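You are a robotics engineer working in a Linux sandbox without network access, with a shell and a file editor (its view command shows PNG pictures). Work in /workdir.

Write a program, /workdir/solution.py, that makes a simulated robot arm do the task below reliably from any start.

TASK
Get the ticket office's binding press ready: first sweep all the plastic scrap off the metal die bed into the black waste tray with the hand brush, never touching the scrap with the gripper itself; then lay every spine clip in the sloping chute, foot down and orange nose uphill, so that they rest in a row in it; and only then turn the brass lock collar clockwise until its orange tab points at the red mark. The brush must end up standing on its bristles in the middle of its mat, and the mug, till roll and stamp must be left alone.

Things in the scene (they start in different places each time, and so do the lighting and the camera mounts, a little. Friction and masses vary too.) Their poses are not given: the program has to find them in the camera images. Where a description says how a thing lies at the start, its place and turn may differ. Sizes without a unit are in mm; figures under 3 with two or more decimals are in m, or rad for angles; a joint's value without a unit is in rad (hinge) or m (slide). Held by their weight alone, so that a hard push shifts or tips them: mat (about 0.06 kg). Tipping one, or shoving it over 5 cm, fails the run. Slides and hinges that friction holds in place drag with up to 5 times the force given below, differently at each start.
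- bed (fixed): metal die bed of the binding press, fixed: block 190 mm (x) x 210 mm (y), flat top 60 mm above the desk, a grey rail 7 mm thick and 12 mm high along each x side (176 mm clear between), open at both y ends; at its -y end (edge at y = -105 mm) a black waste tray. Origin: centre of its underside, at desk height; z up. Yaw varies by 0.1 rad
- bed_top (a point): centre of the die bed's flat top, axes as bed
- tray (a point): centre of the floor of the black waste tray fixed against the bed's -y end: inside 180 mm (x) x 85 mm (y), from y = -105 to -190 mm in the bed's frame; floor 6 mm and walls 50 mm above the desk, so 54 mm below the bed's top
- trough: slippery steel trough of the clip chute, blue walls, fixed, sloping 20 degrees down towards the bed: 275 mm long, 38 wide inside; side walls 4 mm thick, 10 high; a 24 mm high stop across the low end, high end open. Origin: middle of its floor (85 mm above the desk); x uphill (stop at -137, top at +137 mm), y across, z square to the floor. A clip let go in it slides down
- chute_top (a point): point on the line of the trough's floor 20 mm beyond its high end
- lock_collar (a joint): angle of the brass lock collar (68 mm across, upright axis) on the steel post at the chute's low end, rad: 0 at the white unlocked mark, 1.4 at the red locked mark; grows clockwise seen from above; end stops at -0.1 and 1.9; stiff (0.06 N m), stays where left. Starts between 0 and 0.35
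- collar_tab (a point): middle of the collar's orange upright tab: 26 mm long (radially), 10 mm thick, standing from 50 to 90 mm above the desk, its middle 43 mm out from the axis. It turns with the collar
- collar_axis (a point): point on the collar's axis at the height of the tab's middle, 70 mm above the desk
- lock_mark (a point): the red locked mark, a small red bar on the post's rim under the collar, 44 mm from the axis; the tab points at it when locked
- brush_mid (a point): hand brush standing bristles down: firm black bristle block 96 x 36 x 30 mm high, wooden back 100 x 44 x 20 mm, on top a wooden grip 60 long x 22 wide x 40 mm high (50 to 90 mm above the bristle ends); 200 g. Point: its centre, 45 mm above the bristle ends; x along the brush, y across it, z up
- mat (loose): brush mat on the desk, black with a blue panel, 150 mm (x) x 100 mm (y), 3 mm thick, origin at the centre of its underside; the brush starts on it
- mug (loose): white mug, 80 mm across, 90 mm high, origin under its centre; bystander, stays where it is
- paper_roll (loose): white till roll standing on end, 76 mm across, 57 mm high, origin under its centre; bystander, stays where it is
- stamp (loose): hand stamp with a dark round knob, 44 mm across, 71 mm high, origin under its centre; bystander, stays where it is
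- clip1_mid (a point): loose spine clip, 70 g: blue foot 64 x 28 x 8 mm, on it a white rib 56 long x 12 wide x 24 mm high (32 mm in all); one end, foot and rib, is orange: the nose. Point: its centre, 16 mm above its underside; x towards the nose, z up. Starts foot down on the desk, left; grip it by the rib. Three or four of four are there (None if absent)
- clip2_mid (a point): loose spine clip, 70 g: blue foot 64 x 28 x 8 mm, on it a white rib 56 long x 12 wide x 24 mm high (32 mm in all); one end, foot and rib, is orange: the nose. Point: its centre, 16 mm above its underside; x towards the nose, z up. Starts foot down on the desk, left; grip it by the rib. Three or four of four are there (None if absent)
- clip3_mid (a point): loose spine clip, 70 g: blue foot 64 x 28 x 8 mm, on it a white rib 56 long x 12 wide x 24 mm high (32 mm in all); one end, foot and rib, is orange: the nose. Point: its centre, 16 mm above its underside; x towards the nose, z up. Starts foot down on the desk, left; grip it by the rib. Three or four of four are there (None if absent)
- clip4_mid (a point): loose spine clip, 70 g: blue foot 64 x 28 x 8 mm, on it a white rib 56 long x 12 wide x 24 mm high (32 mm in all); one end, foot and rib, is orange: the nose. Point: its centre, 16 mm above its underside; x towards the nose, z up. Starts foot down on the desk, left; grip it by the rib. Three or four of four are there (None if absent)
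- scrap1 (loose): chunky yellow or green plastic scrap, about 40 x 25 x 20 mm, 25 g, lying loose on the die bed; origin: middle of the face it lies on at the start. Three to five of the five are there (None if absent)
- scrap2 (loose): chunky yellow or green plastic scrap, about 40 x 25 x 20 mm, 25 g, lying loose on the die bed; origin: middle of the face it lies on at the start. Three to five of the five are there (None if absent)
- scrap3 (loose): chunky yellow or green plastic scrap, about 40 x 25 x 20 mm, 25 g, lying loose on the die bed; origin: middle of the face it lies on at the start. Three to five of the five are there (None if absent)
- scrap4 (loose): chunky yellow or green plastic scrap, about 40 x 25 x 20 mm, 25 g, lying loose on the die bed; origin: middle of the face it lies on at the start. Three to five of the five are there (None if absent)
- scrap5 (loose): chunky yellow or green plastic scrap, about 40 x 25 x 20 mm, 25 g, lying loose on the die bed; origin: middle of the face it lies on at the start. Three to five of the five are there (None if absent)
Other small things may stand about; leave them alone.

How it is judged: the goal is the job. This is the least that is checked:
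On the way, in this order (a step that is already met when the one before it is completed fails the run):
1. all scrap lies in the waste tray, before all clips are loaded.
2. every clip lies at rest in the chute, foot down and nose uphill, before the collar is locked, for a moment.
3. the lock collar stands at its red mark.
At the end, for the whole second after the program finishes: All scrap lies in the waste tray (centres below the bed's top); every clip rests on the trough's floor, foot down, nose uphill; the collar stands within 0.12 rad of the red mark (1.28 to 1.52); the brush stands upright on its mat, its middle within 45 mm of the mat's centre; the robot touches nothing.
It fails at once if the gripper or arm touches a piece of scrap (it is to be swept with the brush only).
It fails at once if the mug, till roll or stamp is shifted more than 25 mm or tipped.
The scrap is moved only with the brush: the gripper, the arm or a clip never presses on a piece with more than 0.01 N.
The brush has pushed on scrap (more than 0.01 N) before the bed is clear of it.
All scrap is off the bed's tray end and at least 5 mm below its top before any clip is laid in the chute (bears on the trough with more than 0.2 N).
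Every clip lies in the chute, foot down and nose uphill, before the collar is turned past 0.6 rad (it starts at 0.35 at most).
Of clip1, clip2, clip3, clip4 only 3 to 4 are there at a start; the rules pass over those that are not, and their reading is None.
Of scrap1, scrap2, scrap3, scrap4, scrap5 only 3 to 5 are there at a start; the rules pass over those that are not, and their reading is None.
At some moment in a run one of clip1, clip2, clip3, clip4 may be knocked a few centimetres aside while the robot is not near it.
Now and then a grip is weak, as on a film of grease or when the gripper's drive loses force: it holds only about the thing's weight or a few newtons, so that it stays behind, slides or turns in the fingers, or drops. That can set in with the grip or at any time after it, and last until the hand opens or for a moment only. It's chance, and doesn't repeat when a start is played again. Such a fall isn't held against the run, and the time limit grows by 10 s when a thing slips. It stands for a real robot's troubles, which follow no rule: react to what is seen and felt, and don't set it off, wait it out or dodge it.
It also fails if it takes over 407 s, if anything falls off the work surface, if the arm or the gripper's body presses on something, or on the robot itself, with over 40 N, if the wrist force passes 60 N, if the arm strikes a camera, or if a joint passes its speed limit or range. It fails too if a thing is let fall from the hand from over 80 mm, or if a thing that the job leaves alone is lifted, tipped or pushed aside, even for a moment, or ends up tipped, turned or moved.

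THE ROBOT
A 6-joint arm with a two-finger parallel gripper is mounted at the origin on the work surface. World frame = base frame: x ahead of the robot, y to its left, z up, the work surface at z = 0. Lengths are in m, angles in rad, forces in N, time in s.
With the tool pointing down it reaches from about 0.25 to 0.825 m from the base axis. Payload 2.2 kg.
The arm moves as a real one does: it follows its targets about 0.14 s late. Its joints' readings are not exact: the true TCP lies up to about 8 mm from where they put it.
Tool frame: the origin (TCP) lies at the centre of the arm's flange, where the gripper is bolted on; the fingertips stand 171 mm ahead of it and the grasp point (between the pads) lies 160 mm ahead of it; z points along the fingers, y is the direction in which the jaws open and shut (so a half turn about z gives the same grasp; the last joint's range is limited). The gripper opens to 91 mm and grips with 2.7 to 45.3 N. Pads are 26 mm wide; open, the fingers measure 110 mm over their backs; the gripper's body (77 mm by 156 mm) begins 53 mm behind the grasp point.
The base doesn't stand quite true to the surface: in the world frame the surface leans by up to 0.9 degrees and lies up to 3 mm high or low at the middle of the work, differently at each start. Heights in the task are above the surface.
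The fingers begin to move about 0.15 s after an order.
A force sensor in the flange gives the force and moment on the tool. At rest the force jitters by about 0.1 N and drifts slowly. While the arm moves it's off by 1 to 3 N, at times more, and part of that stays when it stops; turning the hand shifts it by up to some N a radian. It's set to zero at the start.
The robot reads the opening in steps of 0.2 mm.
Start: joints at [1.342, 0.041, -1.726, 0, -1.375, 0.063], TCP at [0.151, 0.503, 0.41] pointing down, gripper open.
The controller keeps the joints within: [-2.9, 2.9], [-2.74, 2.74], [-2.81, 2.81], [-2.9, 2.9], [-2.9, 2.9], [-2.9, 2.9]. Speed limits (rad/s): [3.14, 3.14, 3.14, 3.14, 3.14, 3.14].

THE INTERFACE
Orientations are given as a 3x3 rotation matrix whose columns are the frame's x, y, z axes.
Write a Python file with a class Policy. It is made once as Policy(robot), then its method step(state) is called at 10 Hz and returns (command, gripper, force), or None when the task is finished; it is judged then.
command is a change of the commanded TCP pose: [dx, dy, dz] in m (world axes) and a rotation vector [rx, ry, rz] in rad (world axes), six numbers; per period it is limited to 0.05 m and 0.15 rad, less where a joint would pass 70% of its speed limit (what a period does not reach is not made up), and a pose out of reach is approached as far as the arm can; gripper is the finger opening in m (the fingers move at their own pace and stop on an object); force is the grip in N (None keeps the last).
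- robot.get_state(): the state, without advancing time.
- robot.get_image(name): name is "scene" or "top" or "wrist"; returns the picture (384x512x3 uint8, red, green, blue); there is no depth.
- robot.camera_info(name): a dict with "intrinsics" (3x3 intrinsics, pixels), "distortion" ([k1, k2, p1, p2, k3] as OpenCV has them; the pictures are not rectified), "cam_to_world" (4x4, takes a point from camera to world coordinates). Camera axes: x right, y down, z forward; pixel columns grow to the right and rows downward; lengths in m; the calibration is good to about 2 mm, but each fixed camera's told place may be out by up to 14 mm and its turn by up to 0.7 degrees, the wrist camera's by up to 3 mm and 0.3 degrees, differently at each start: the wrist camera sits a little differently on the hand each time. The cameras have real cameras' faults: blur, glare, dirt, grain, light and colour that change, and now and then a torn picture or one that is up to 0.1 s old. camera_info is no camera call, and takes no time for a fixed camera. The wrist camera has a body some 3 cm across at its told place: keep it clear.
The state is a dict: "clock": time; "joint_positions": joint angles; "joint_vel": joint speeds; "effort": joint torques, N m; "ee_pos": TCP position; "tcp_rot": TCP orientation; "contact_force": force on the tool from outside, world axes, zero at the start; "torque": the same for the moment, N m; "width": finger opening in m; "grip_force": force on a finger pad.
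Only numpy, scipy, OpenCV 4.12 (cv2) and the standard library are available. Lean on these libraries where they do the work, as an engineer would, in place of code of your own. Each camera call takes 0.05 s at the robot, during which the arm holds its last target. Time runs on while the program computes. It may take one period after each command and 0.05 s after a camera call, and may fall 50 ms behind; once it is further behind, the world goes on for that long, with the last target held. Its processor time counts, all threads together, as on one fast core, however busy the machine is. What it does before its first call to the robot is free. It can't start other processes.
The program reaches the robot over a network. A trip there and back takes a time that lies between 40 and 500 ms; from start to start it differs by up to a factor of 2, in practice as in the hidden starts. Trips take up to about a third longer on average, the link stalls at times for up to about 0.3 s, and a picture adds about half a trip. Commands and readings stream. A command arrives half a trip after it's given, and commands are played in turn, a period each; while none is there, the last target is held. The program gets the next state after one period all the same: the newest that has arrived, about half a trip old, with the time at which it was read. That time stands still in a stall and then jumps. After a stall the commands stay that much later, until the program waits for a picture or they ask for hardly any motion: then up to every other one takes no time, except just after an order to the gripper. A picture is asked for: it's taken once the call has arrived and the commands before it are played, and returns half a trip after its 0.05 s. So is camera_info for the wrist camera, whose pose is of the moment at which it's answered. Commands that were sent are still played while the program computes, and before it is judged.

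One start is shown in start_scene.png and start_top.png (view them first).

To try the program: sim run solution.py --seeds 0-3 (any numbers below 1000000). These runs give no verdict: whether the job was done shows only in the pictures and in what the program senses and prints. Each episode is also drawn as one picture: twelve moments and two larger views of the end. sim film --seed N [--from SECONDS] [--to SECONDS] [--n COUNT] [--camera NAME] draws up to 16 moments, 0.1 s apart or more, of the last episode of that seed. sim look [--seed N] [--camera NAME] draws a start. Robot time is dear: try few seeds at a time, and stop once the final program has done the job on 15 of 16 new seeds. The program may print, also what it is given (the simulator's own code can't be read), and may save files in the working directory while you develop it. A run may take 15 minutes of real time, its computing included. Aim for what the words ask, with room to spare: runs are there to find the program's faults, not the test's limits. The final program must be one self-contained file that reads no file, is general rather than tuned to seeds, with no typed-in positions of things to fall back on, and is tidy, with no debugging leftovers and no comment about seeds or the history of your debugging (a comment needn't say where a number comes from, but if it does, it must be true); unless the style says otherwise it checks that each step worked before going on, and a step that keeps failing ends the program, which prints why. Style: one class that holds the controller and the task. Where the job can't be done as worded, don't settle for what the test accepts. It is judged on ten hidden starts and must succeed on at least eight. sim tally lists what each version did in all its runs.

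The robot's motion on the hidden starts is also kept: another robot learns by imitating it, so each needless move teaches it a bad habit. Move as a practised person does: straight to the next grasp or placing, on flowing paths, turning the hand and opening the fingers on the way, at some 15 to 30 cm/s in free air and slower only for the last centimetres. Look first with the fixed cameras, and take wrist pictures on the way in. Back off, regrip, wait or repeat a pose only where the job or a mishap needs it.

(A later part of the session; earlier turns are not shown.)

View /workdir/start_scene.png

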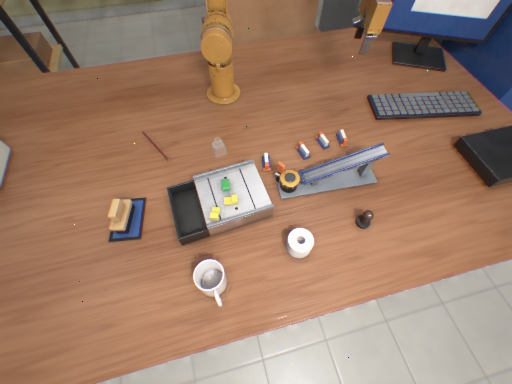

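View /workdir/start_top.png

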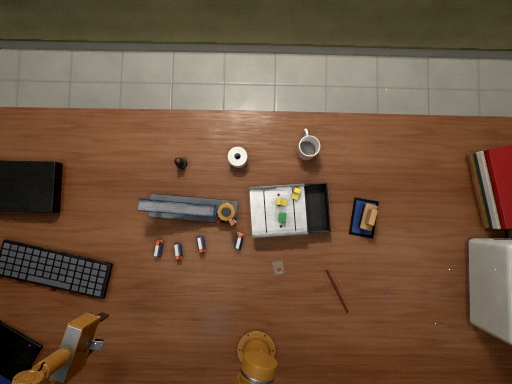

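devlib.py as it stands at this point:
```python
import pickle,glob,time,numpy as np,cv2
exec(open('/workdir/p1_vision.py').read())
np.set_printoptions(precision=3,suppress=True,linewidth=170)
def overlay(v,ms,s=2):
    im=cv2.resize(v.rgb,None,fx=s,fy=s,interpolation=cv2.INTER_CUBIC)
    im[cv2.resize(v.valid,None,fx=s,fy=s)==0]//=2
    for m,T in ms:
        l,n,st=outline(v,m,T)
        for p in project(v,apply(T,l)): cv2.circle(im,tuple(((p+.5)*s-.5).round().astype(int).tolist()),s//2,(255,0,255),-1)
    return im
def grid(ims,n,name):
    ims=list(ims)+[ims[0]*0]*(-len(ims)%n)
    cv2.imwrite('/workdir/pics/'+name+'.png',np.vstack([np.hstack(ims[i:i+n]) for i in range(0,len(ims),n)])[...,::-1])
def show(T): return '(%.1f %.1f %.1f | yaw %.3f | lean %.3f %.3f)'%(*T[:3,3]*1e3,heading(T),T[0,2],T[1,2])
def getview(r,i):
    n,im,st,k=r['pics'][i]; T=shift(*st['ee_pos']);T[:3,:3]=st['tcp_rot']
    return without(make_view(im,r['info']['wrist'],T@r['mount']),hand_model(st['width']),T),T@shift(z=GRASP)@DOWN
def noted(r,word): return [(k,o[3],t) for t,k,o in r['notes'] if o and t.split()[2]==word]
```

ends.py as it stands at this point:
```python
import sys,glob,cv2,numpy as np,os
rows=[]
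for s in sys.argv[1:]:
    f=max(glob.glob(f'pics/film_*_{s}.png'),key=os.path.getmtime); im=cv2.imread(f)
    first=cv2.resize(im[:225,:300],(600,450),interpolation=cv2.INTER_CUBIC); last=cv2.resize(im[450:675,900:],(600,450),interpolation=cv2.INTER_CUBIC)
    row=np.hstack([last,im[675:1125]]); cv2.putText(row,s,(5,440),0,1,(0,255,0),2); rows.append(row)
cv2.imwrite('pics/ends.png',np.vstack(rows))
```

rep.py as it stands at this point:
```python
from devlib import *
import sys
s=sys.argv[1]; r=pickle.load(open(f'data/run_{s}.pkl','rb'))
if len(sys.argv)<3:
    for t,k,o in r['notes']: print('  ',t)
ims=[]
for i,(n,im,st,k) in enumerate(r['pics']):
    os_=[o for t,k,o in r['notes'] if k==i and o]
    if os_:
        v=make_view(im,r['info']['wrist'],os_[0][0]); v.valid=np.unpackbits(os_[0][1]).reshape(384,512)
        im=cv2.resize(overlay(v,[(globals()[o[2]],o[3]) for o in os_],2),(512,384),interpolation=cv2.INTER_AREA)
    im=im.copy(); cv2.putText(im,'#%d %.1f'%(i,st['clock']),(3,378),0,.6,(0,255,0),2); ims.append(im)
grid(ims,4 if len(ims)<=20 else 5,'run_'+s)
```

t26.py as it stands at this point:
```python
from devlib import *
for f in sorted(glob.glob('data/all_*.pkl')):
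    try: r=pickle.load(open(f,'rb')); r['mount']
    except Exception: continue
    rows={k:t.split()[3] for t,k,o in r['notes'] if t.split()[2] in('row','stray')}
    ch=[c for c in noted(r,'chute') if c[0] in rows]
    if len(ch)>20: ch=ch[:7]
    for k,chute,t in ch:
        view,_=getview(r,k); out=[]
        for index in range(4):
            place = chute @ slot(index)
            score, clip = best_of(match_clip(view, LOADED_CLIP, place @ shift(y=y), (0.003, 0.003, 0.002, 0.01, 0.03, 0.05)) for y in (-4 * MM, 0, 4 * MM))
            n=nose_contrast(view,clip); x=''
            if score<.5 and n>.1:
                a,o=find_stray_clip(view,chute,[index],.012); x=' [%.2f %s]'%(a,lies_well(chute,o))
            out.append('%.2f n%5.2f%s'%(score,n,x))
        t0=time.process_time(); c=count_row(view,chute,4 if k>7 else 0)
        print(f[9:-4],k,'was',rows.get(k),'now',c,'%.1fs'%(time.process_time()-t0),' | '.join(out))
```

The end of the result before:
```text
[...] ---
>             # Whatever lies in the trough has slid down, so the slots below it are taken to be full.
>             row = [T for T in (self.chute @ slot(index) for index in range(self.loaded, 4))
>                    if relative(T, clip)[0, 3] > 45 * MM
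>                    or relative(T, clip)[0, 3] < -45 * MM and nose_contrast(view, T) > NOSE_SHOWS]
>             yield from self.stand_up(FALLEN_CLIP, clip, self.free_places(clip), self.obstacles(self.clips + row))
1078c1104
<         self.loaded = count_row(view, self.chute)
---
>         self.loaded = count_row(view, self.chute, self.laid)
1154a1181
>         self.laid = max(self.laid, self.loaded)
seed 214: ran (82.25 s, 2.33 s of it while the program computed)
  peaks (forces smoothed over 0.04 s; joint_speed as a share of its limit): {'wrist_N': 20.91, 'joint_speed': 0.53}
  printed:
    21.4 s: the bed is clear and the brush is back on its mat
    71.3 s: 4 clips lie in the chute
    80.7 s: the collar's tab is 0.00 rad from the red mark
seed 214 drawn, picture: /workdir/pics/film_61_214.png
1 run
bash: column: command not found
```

```bash
cd /workdir; python3 t26.py | awk '{printf "%s#%s:%s>%s  ", substr($1,1,index($1,"_")-1),$2,$4,$6}'; echo; cat > t27.py <<'E'
from devlib import *
import collections
d=collections.defaultdict(list)
for f in sorted(glob.glob('data/all_*.pkl')):
    try: r=pickle.load(open(f,'rb')); r['mount']
    except Exception: continue
    s=f[9:-15]
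    for t,k,o in r['notes']:
        w=t.split()
        try:
            if w[2] in('bed','mat','brush','chute','trough','tab','fingers'): d[w[2]].append((float(w[3]),s,k))
            if w[2]=='parked': d['parked'].append((float(w[4]),s,k))
            if w[2]=='spot': d['spot'].append((min(map(float,w[3:6])),s,k))
            if w[2]=='held' and o:
                v,h=getview(r,k); sh=best_of(fit(v,LOADED_CLIP,shift(*(x*h[:3,0]))@o[3],(0.002,0.002,0.001,0.01,0.01,0.01),reaches=(4,3,2,2)) for x in(-.002,0,.002))[0]
                d['held'].append((round(sh,2),s,k))
        except ValueError: pass
for k,v in d.items(): print(k,len(v),sorted(v)[:6])
E
python3 t27.py; python3 ends.py 214
```

```bash
cd /workdir; python3 rep.py 214 q
```

View /workdir/pics/run_214.png

```text
0#14:0.228>0  100#6:0>0  100#13:3>3  11#3:0>0  11#5:0>0  11#9:1>1  11#14:2>2  11#16:2>2  11#19:3>3  14#3:0>0  14#6:0>0  14#8:0>0  14#13:1>1  14#14:0.783>1  14#15:1>1  14#16:0.765>1  14#3:0>0  14#6:1>1  14#9:1>1  14#10:0.872>1  14#3:0>0  14#6:1>1  14#9:1>1  14#10:0.841>1  14#11:1>1  14#12:0.772>1  14#13:1>1  14#14:0.798>1  14#15:1>1  14#19:2>2  14#22:2>2  14#23:0.797>2  14#24:2>2  14#25:0.785>2  14#26:2>2  14#28:2>2  14#34:4>4  1#14:0.196>0  214#6:0>0  214#15:0>4  214#16:0.782>4  2#14:0.932>4  3#12:0.035>2  4#14:0.054>3  5#7:0>0  5#15:3>3  6#6:0>0  6#16:4>4  
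fingers 22 [(0.493, '214', 0), (0.557, '0', 2), (0.64, '10', 0), (0.64, '10', 0), (0.65, '11', 0), (0.655, '7', 0)]
bed 25 [(0.544, '4', 3), (0.567, '8', 3), (0.62, '8', 3), (0.689, '5', 3), (0.706, '9', 3), (0.735, '7', 3)]
mat 22 [(0.662, '10', 6), (0.679, '7', 5), (0.705, '7', 4), (0.753, '7', 4), (0.763, '10', 4), (0.766, '0', 4)]
brush 22 [(0.368, '0', 4), (0.684, '2', 4), (0.698, '3', 4), (0.721, '1', 4), (0.744, '4', 4), (0.759, '8', 4)]
chute 100 [(0.573, '0', 16), (0.604, '4', 15), (0.609, '4', 16), (0.629, '100', 15), (0.635, '214', 16), (0.64, '3', 13)]
held 41 [(np.float64(0.04), '3', 7), (np.float64(0.21), '4', 9), (np.float64(0.57), '214', 10), (np.float64(0.58), '14', 31), (np.float64(0.6), '100', 10), (np.float64(0.61), '0', 7)]
trough 41 [(0.597, '214', 8), (0.621, '14', 10), (0.634, '14', 33), (0.649, '1', 7), (0.651, '3', 7), (0.667, '4', 7)]
tab 21 [(0.0, '0', 14), (0.0, '1', 14), (0.046, '1', 16), (0.046, '2', 16), (0.074, '3', 14), (0.091, '4', 16)]
spot 17 [(0.612, '8', 2), (0.617, '11', 2), (0.619, '8', 2), (0.653, '100', 2), (0.655, '9', 2), (0.66, '5', 2)]
parked 7 [(0.449, '214', 5), (0.62, '8', 7), (0.793, '6', 5), (0.801, '7', 9), (0.841, '10', 7), (0.915, '100', 5)]
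```

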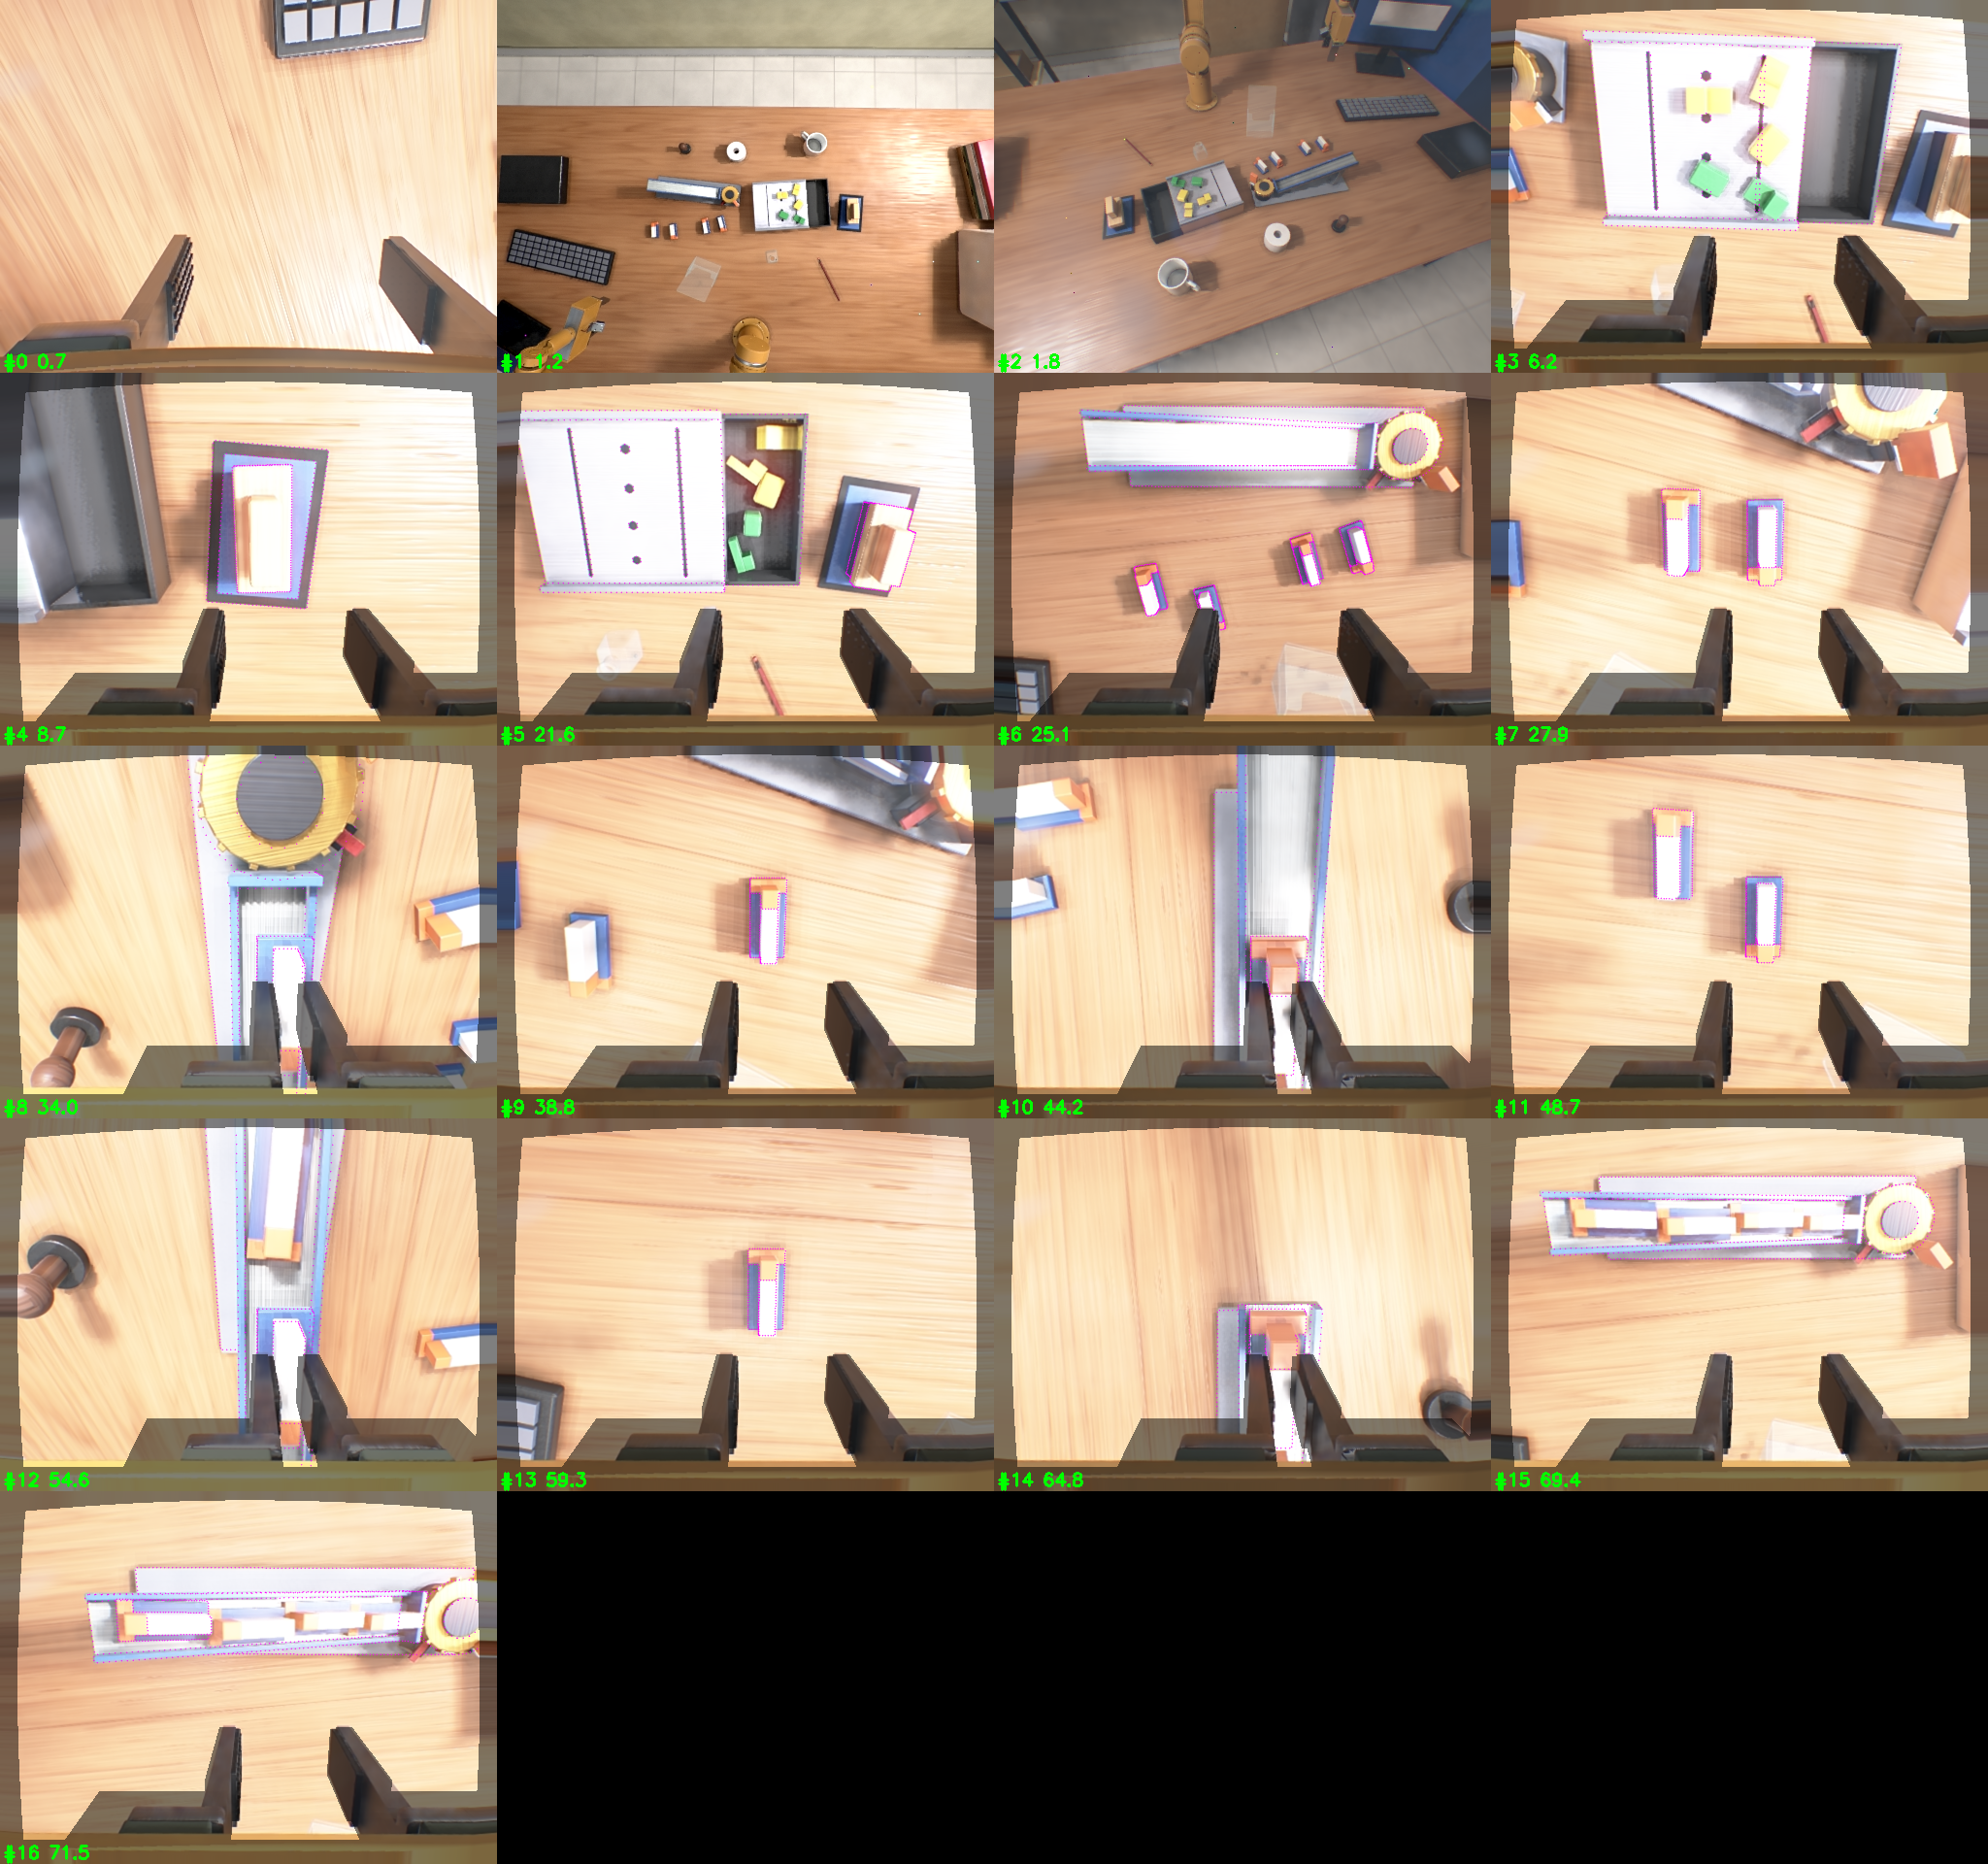

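```bash
cd /workdir; cat > t28.py <<'E'
from devlib import *
r=pickle.load(open('data/run_214.pkl','rb')); chute=noted(r,'chute')[0][1]; im=r['pics'][6][1]
def V(x,y,z,w):
    T=chute@shift(x,y,z)@frame(yaw=-np.pi/2)@DOWN@shift(z=-GRASP)
    return without(make_view(im,r['info']['wrist'],T@r['mount']),hand_model(w),T)
def M(v):
    print('chute in sight %.2f'%sample(v,project(v,apply(chute,CHUTE.points))[None])[1].mean())
    for y in np.arange(.1,.29,.02):
        print('%.2f'%y,' '.join('%d'%min(9,10*sample(v,project(v,apply(chute@frame((x,y,0),np.pi/2),CLIP.points))[None])[1].mean()) for x in np.arange(-.24,.241,.015)))
for a in ((-.01,.1,.3,.06),(-.04,.07,.26,.044),(-.01,.13,.34,.06),(-.01,.14,.35,.06)): print(a); M(V(*a))
P=[]
for f in glob.glob('data/run_*.pkl'):
    try: q=pickle.load(open(f,'rb')); k,c,_=noted(q,'chute')[0]
    except Exception: continue
    P+=[relative(c,T)[:2,3] for kk,T,t in noted(q,'clip') if kk==k]
print(np.array(sorted(P,key=lambda p:-p[1])[:10]).round(3).tolist(),len(P))
E
python3 t28.py
```

```text
(-0.01, 0.1, 0.3, 0.06)
chute in sight 1.00
0.10 9 9 9 9 9 9 9 9 9 9 9 9 9 9 9 9 9 9 9 9 9 9 9 9 9 9 9 9 9 9 9 9 9
0.12 9 9 9 9 9 9 9 9 9 9 9 9 9 9 9 9 9 9 9 9 9 9 9 9 9 9 9 9 9 9 9 9 9
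0.14 9 9 9 9 9 9 9 9 9 9 9 9 9 9 9 9 9 9 9 9 9 9 9 9 9 9 9 9 9 9 9 9 9
0.16 9 9 9 9 9 9 9 9 9 9 9 9 9 9 9 9 9 9 9 9 9 9 9 9 9 9 9 9 9 9 9 9 9
0.18 9 9 9 9 9 9 9 9 9 9 9 9 9 9 9 9 9 9 9 9 9 9 9 9 9 9 9 9 9 9 9 9 9
0.20 9 9 9 9 9 7 4 5 8 9 9 9 9 9 9 9 9 9 9 7 4 7 9 9 9 9 9 9 9 9 9 9 9
0.22 9 9 9 8 6 3 3 4 7 9 9 9 9 9 9 9 9 9 9 6 3 4 8 9 9 9 9 9 9 9 9 9 9
0.24 9 9 8 5 3 2 1 3 7 9 9 9 9 9 9 9 9 9 8 5 1 2 6 9 9 9 9 9 9 9 9 9 9
0.26 9 8 5 3 1 0 0 2 6 9 9 9 9 9 9 9 9 9 8 4 0 0 3 8 9 9 9 9 9 9 9 9 9
0.28 8 5 2 1 0 0 0 3 8 9 9 9 9 9 9 9 9 9 8 4 0 0 1 5 8 9 9 9 9 9 9 9 9
(-0.04, 0.07, 0.26, 0.044)
chute in sight 1.00
0.10 9 9 9 9 9 9 9 9 9 9 9 9 9 9 9 9 9 9 9 9 9 9 9 9 9 9 9 9 9 9 9 9 9
0.12 9 9 9 9 9 9 9 9 9 9 9 9 9 9 9 9 9 9 9 9 9 9 9 9 9 9 9 9 9 9 9 9 9
0.14 9 9 9 9 9 9 8 8 9 9 9 9 9 9 9 9 8 8 9 9 9 9 9 9 9 9 9 9 9 9 9 9 9
0.16 9 9 9 9 9 7 4 4 7 9 9 9 9 9 9 7 4 5 9 9 9 9 9 9 9 9 9 9 9 9 9 9 9
0.18 9 9 9 9 6 3 2 3 6 9 9 9 9 9 9 6 3 3 7 9 9 9 9 9 9 9 9 9 9 9 9 9 9
0.20 9 9 9 6 3 2 0 2 5 9 9 9 9 9 9 5 1 1 5 9 9 9 9 9 9 9 9 9 9 9 9 9 9
0.22 9 9 7 3 2 0 0 2 6 9 9 9 9 9 9 5 1 0 4 8 9 9 9 9 9 9 9 9 9 9 9 9 9
0.24 6 5 4 1 0 0 0 4 8 9 9 9 9 9 9 5 1 0 2 5 6 6 6 6 6 6 6 6 7 9 9 9 9
0.26 3 2 2 0 0 0 2 6 8 9 9 9 9 9 9 6 1 0 1 2 3 3 3 3 3 3 3 3 4 6 9 9 9
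0.28 1 1 0 0 0 1 4 8 9 9 9 9 9 9 9 7 2 0 0 1 1 1 1 1 1 1 1 1 2 3 6 9 9
(-0.01, 0.13, 0.34, 0.06)
chute in sight 0.96
0.10 9 9 9 9 9 9 9 9 9 9 9 9 9 9 9 9 9 9 9 9 9 9 9 9 9 9 9 9 9 9 9 9 9
0.12 9 9 9 9 9 9 9 9 9 9 9 9 9 9 9 9 9 9 9 9 9 9 9 9 9 9 9 9 9 9 9 9 9
0.14 9 9 9 9 9 9 9 9 9 9 9 9 9 9 9 9 9 9 9 9 9 9 9 9 9 9 9 9 9 9 9 9 9
0.16 9 9 9 9 9 9 9 9 9 9 9 9 9 9 9 9 9 9 9 9 9 9 9 9 9 9 9 9 9 9 9 9 9
0.18 9 9 9 9 9 9 9 9 9 9 9 9 9 9 9 9 9 9 9 9 9 9 9 9 9 9 9 9 9 9 9 9 9
0.20 9 9 9 9 9 9 9 9 9 9 9 9 9 9 9 9 9 9 9 9 9 9 9 9 9 9 9 9 9 9 9 9 9
0.22 9 9 9 9 9 9 9 9 9 9 9 9 9 9 9 9 9 9 9 9 9 9 9 9 9 9 9 9 9 9 9 9 9
0.24 9 9 9 9 8 7 7 9 9 9 9 9 9 9 9 9 9 9 9 8 7 8 9 9 9 9 9 9 9 9 9 9 9
0.26 9 9 9 7 5 3 4 7 9 9 9 9 9 9 9 9 9 9 9 6 4 4 7 9 9 9 9 9 9 9 9 9 9
0.28 9 9 7 4 2 2 3 6 9 9 9 9 9 9 9 9 9 9 9 6 2 2 5 9 9 9 9 9 9 9 9 9 9
(-0.01, 0.14, 0.35, 0.06)
chute in sight 0.77
0.10 9 9 9 9 9 9 9 9 9 9 9 9 9 9 9 9 9 9 9 9 9 9 9 9 9 9 9 9 9 9 9 9 9
0.12 9 9 9 9 9 9 9 9 9 9 9 9 9 9 9 9 9 9 9 9 9 9 9 9 9 9 9 9 9 9 9 9 9
0.14 9 9 9 9 9 9 9 9 9 9 9 9 9 9 9 9 9 9 9 9 9 9 9 9 9 9 9 9 9 9 9 9 9
0.16 9 9 9 9 9 9 9 9 9 9 9 9 9 9 9 9 9 9 9 9 9 9 9 9 9 9 9 9 9 9 9 9 9
0.18 9 9 9 9 9 9 9 9 9 9 9 9 9 9 9 9 9 9 9 9 9 9 9 9 9 9 9 9 9 9 9 9 9
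0.20 9 9 9 9 9 9 9 9 9 9 9 9 9 9 9 9 9 9 9 9 9 9 9 9 9 9 9 9 9 9 9 9 9
0.22 9 9 9 9 9 9 9 9 9 9 9 9 9 9 9 9 9 9 9 9 9 9 9 9 9 9 9 9 9 9 9 9 9
0.24 9 9 9 9 9 9 9 9 9 9 9 9 9 9 9 9 9 9 9 9 9 9 9 9 9 9 9 9 9 9 9 9 9
0.26 9 9 9 9 6 5 6 8 9 9 9 9 9 9 9 9 9 9 9 7 5 6 8 9 9 9 9 9 9 9 9 9 9
0.28 9 9 8 5 3 3 4 7 9 9 9 9 9 9 9 9 9 9 9 6 4 3 6 9 9 9 9 9 9 9 9 9 9
[[0.118, 0.224], [0.018, 0.213], [0.041, 0.211], [-0.0, 0.205], [0.12, 0.179], [0.077, 0.17], [-0.008, 0.16], [-0.143, 0.149], [-0.209, 0.14], [-0.055, 0.139]] 21
```

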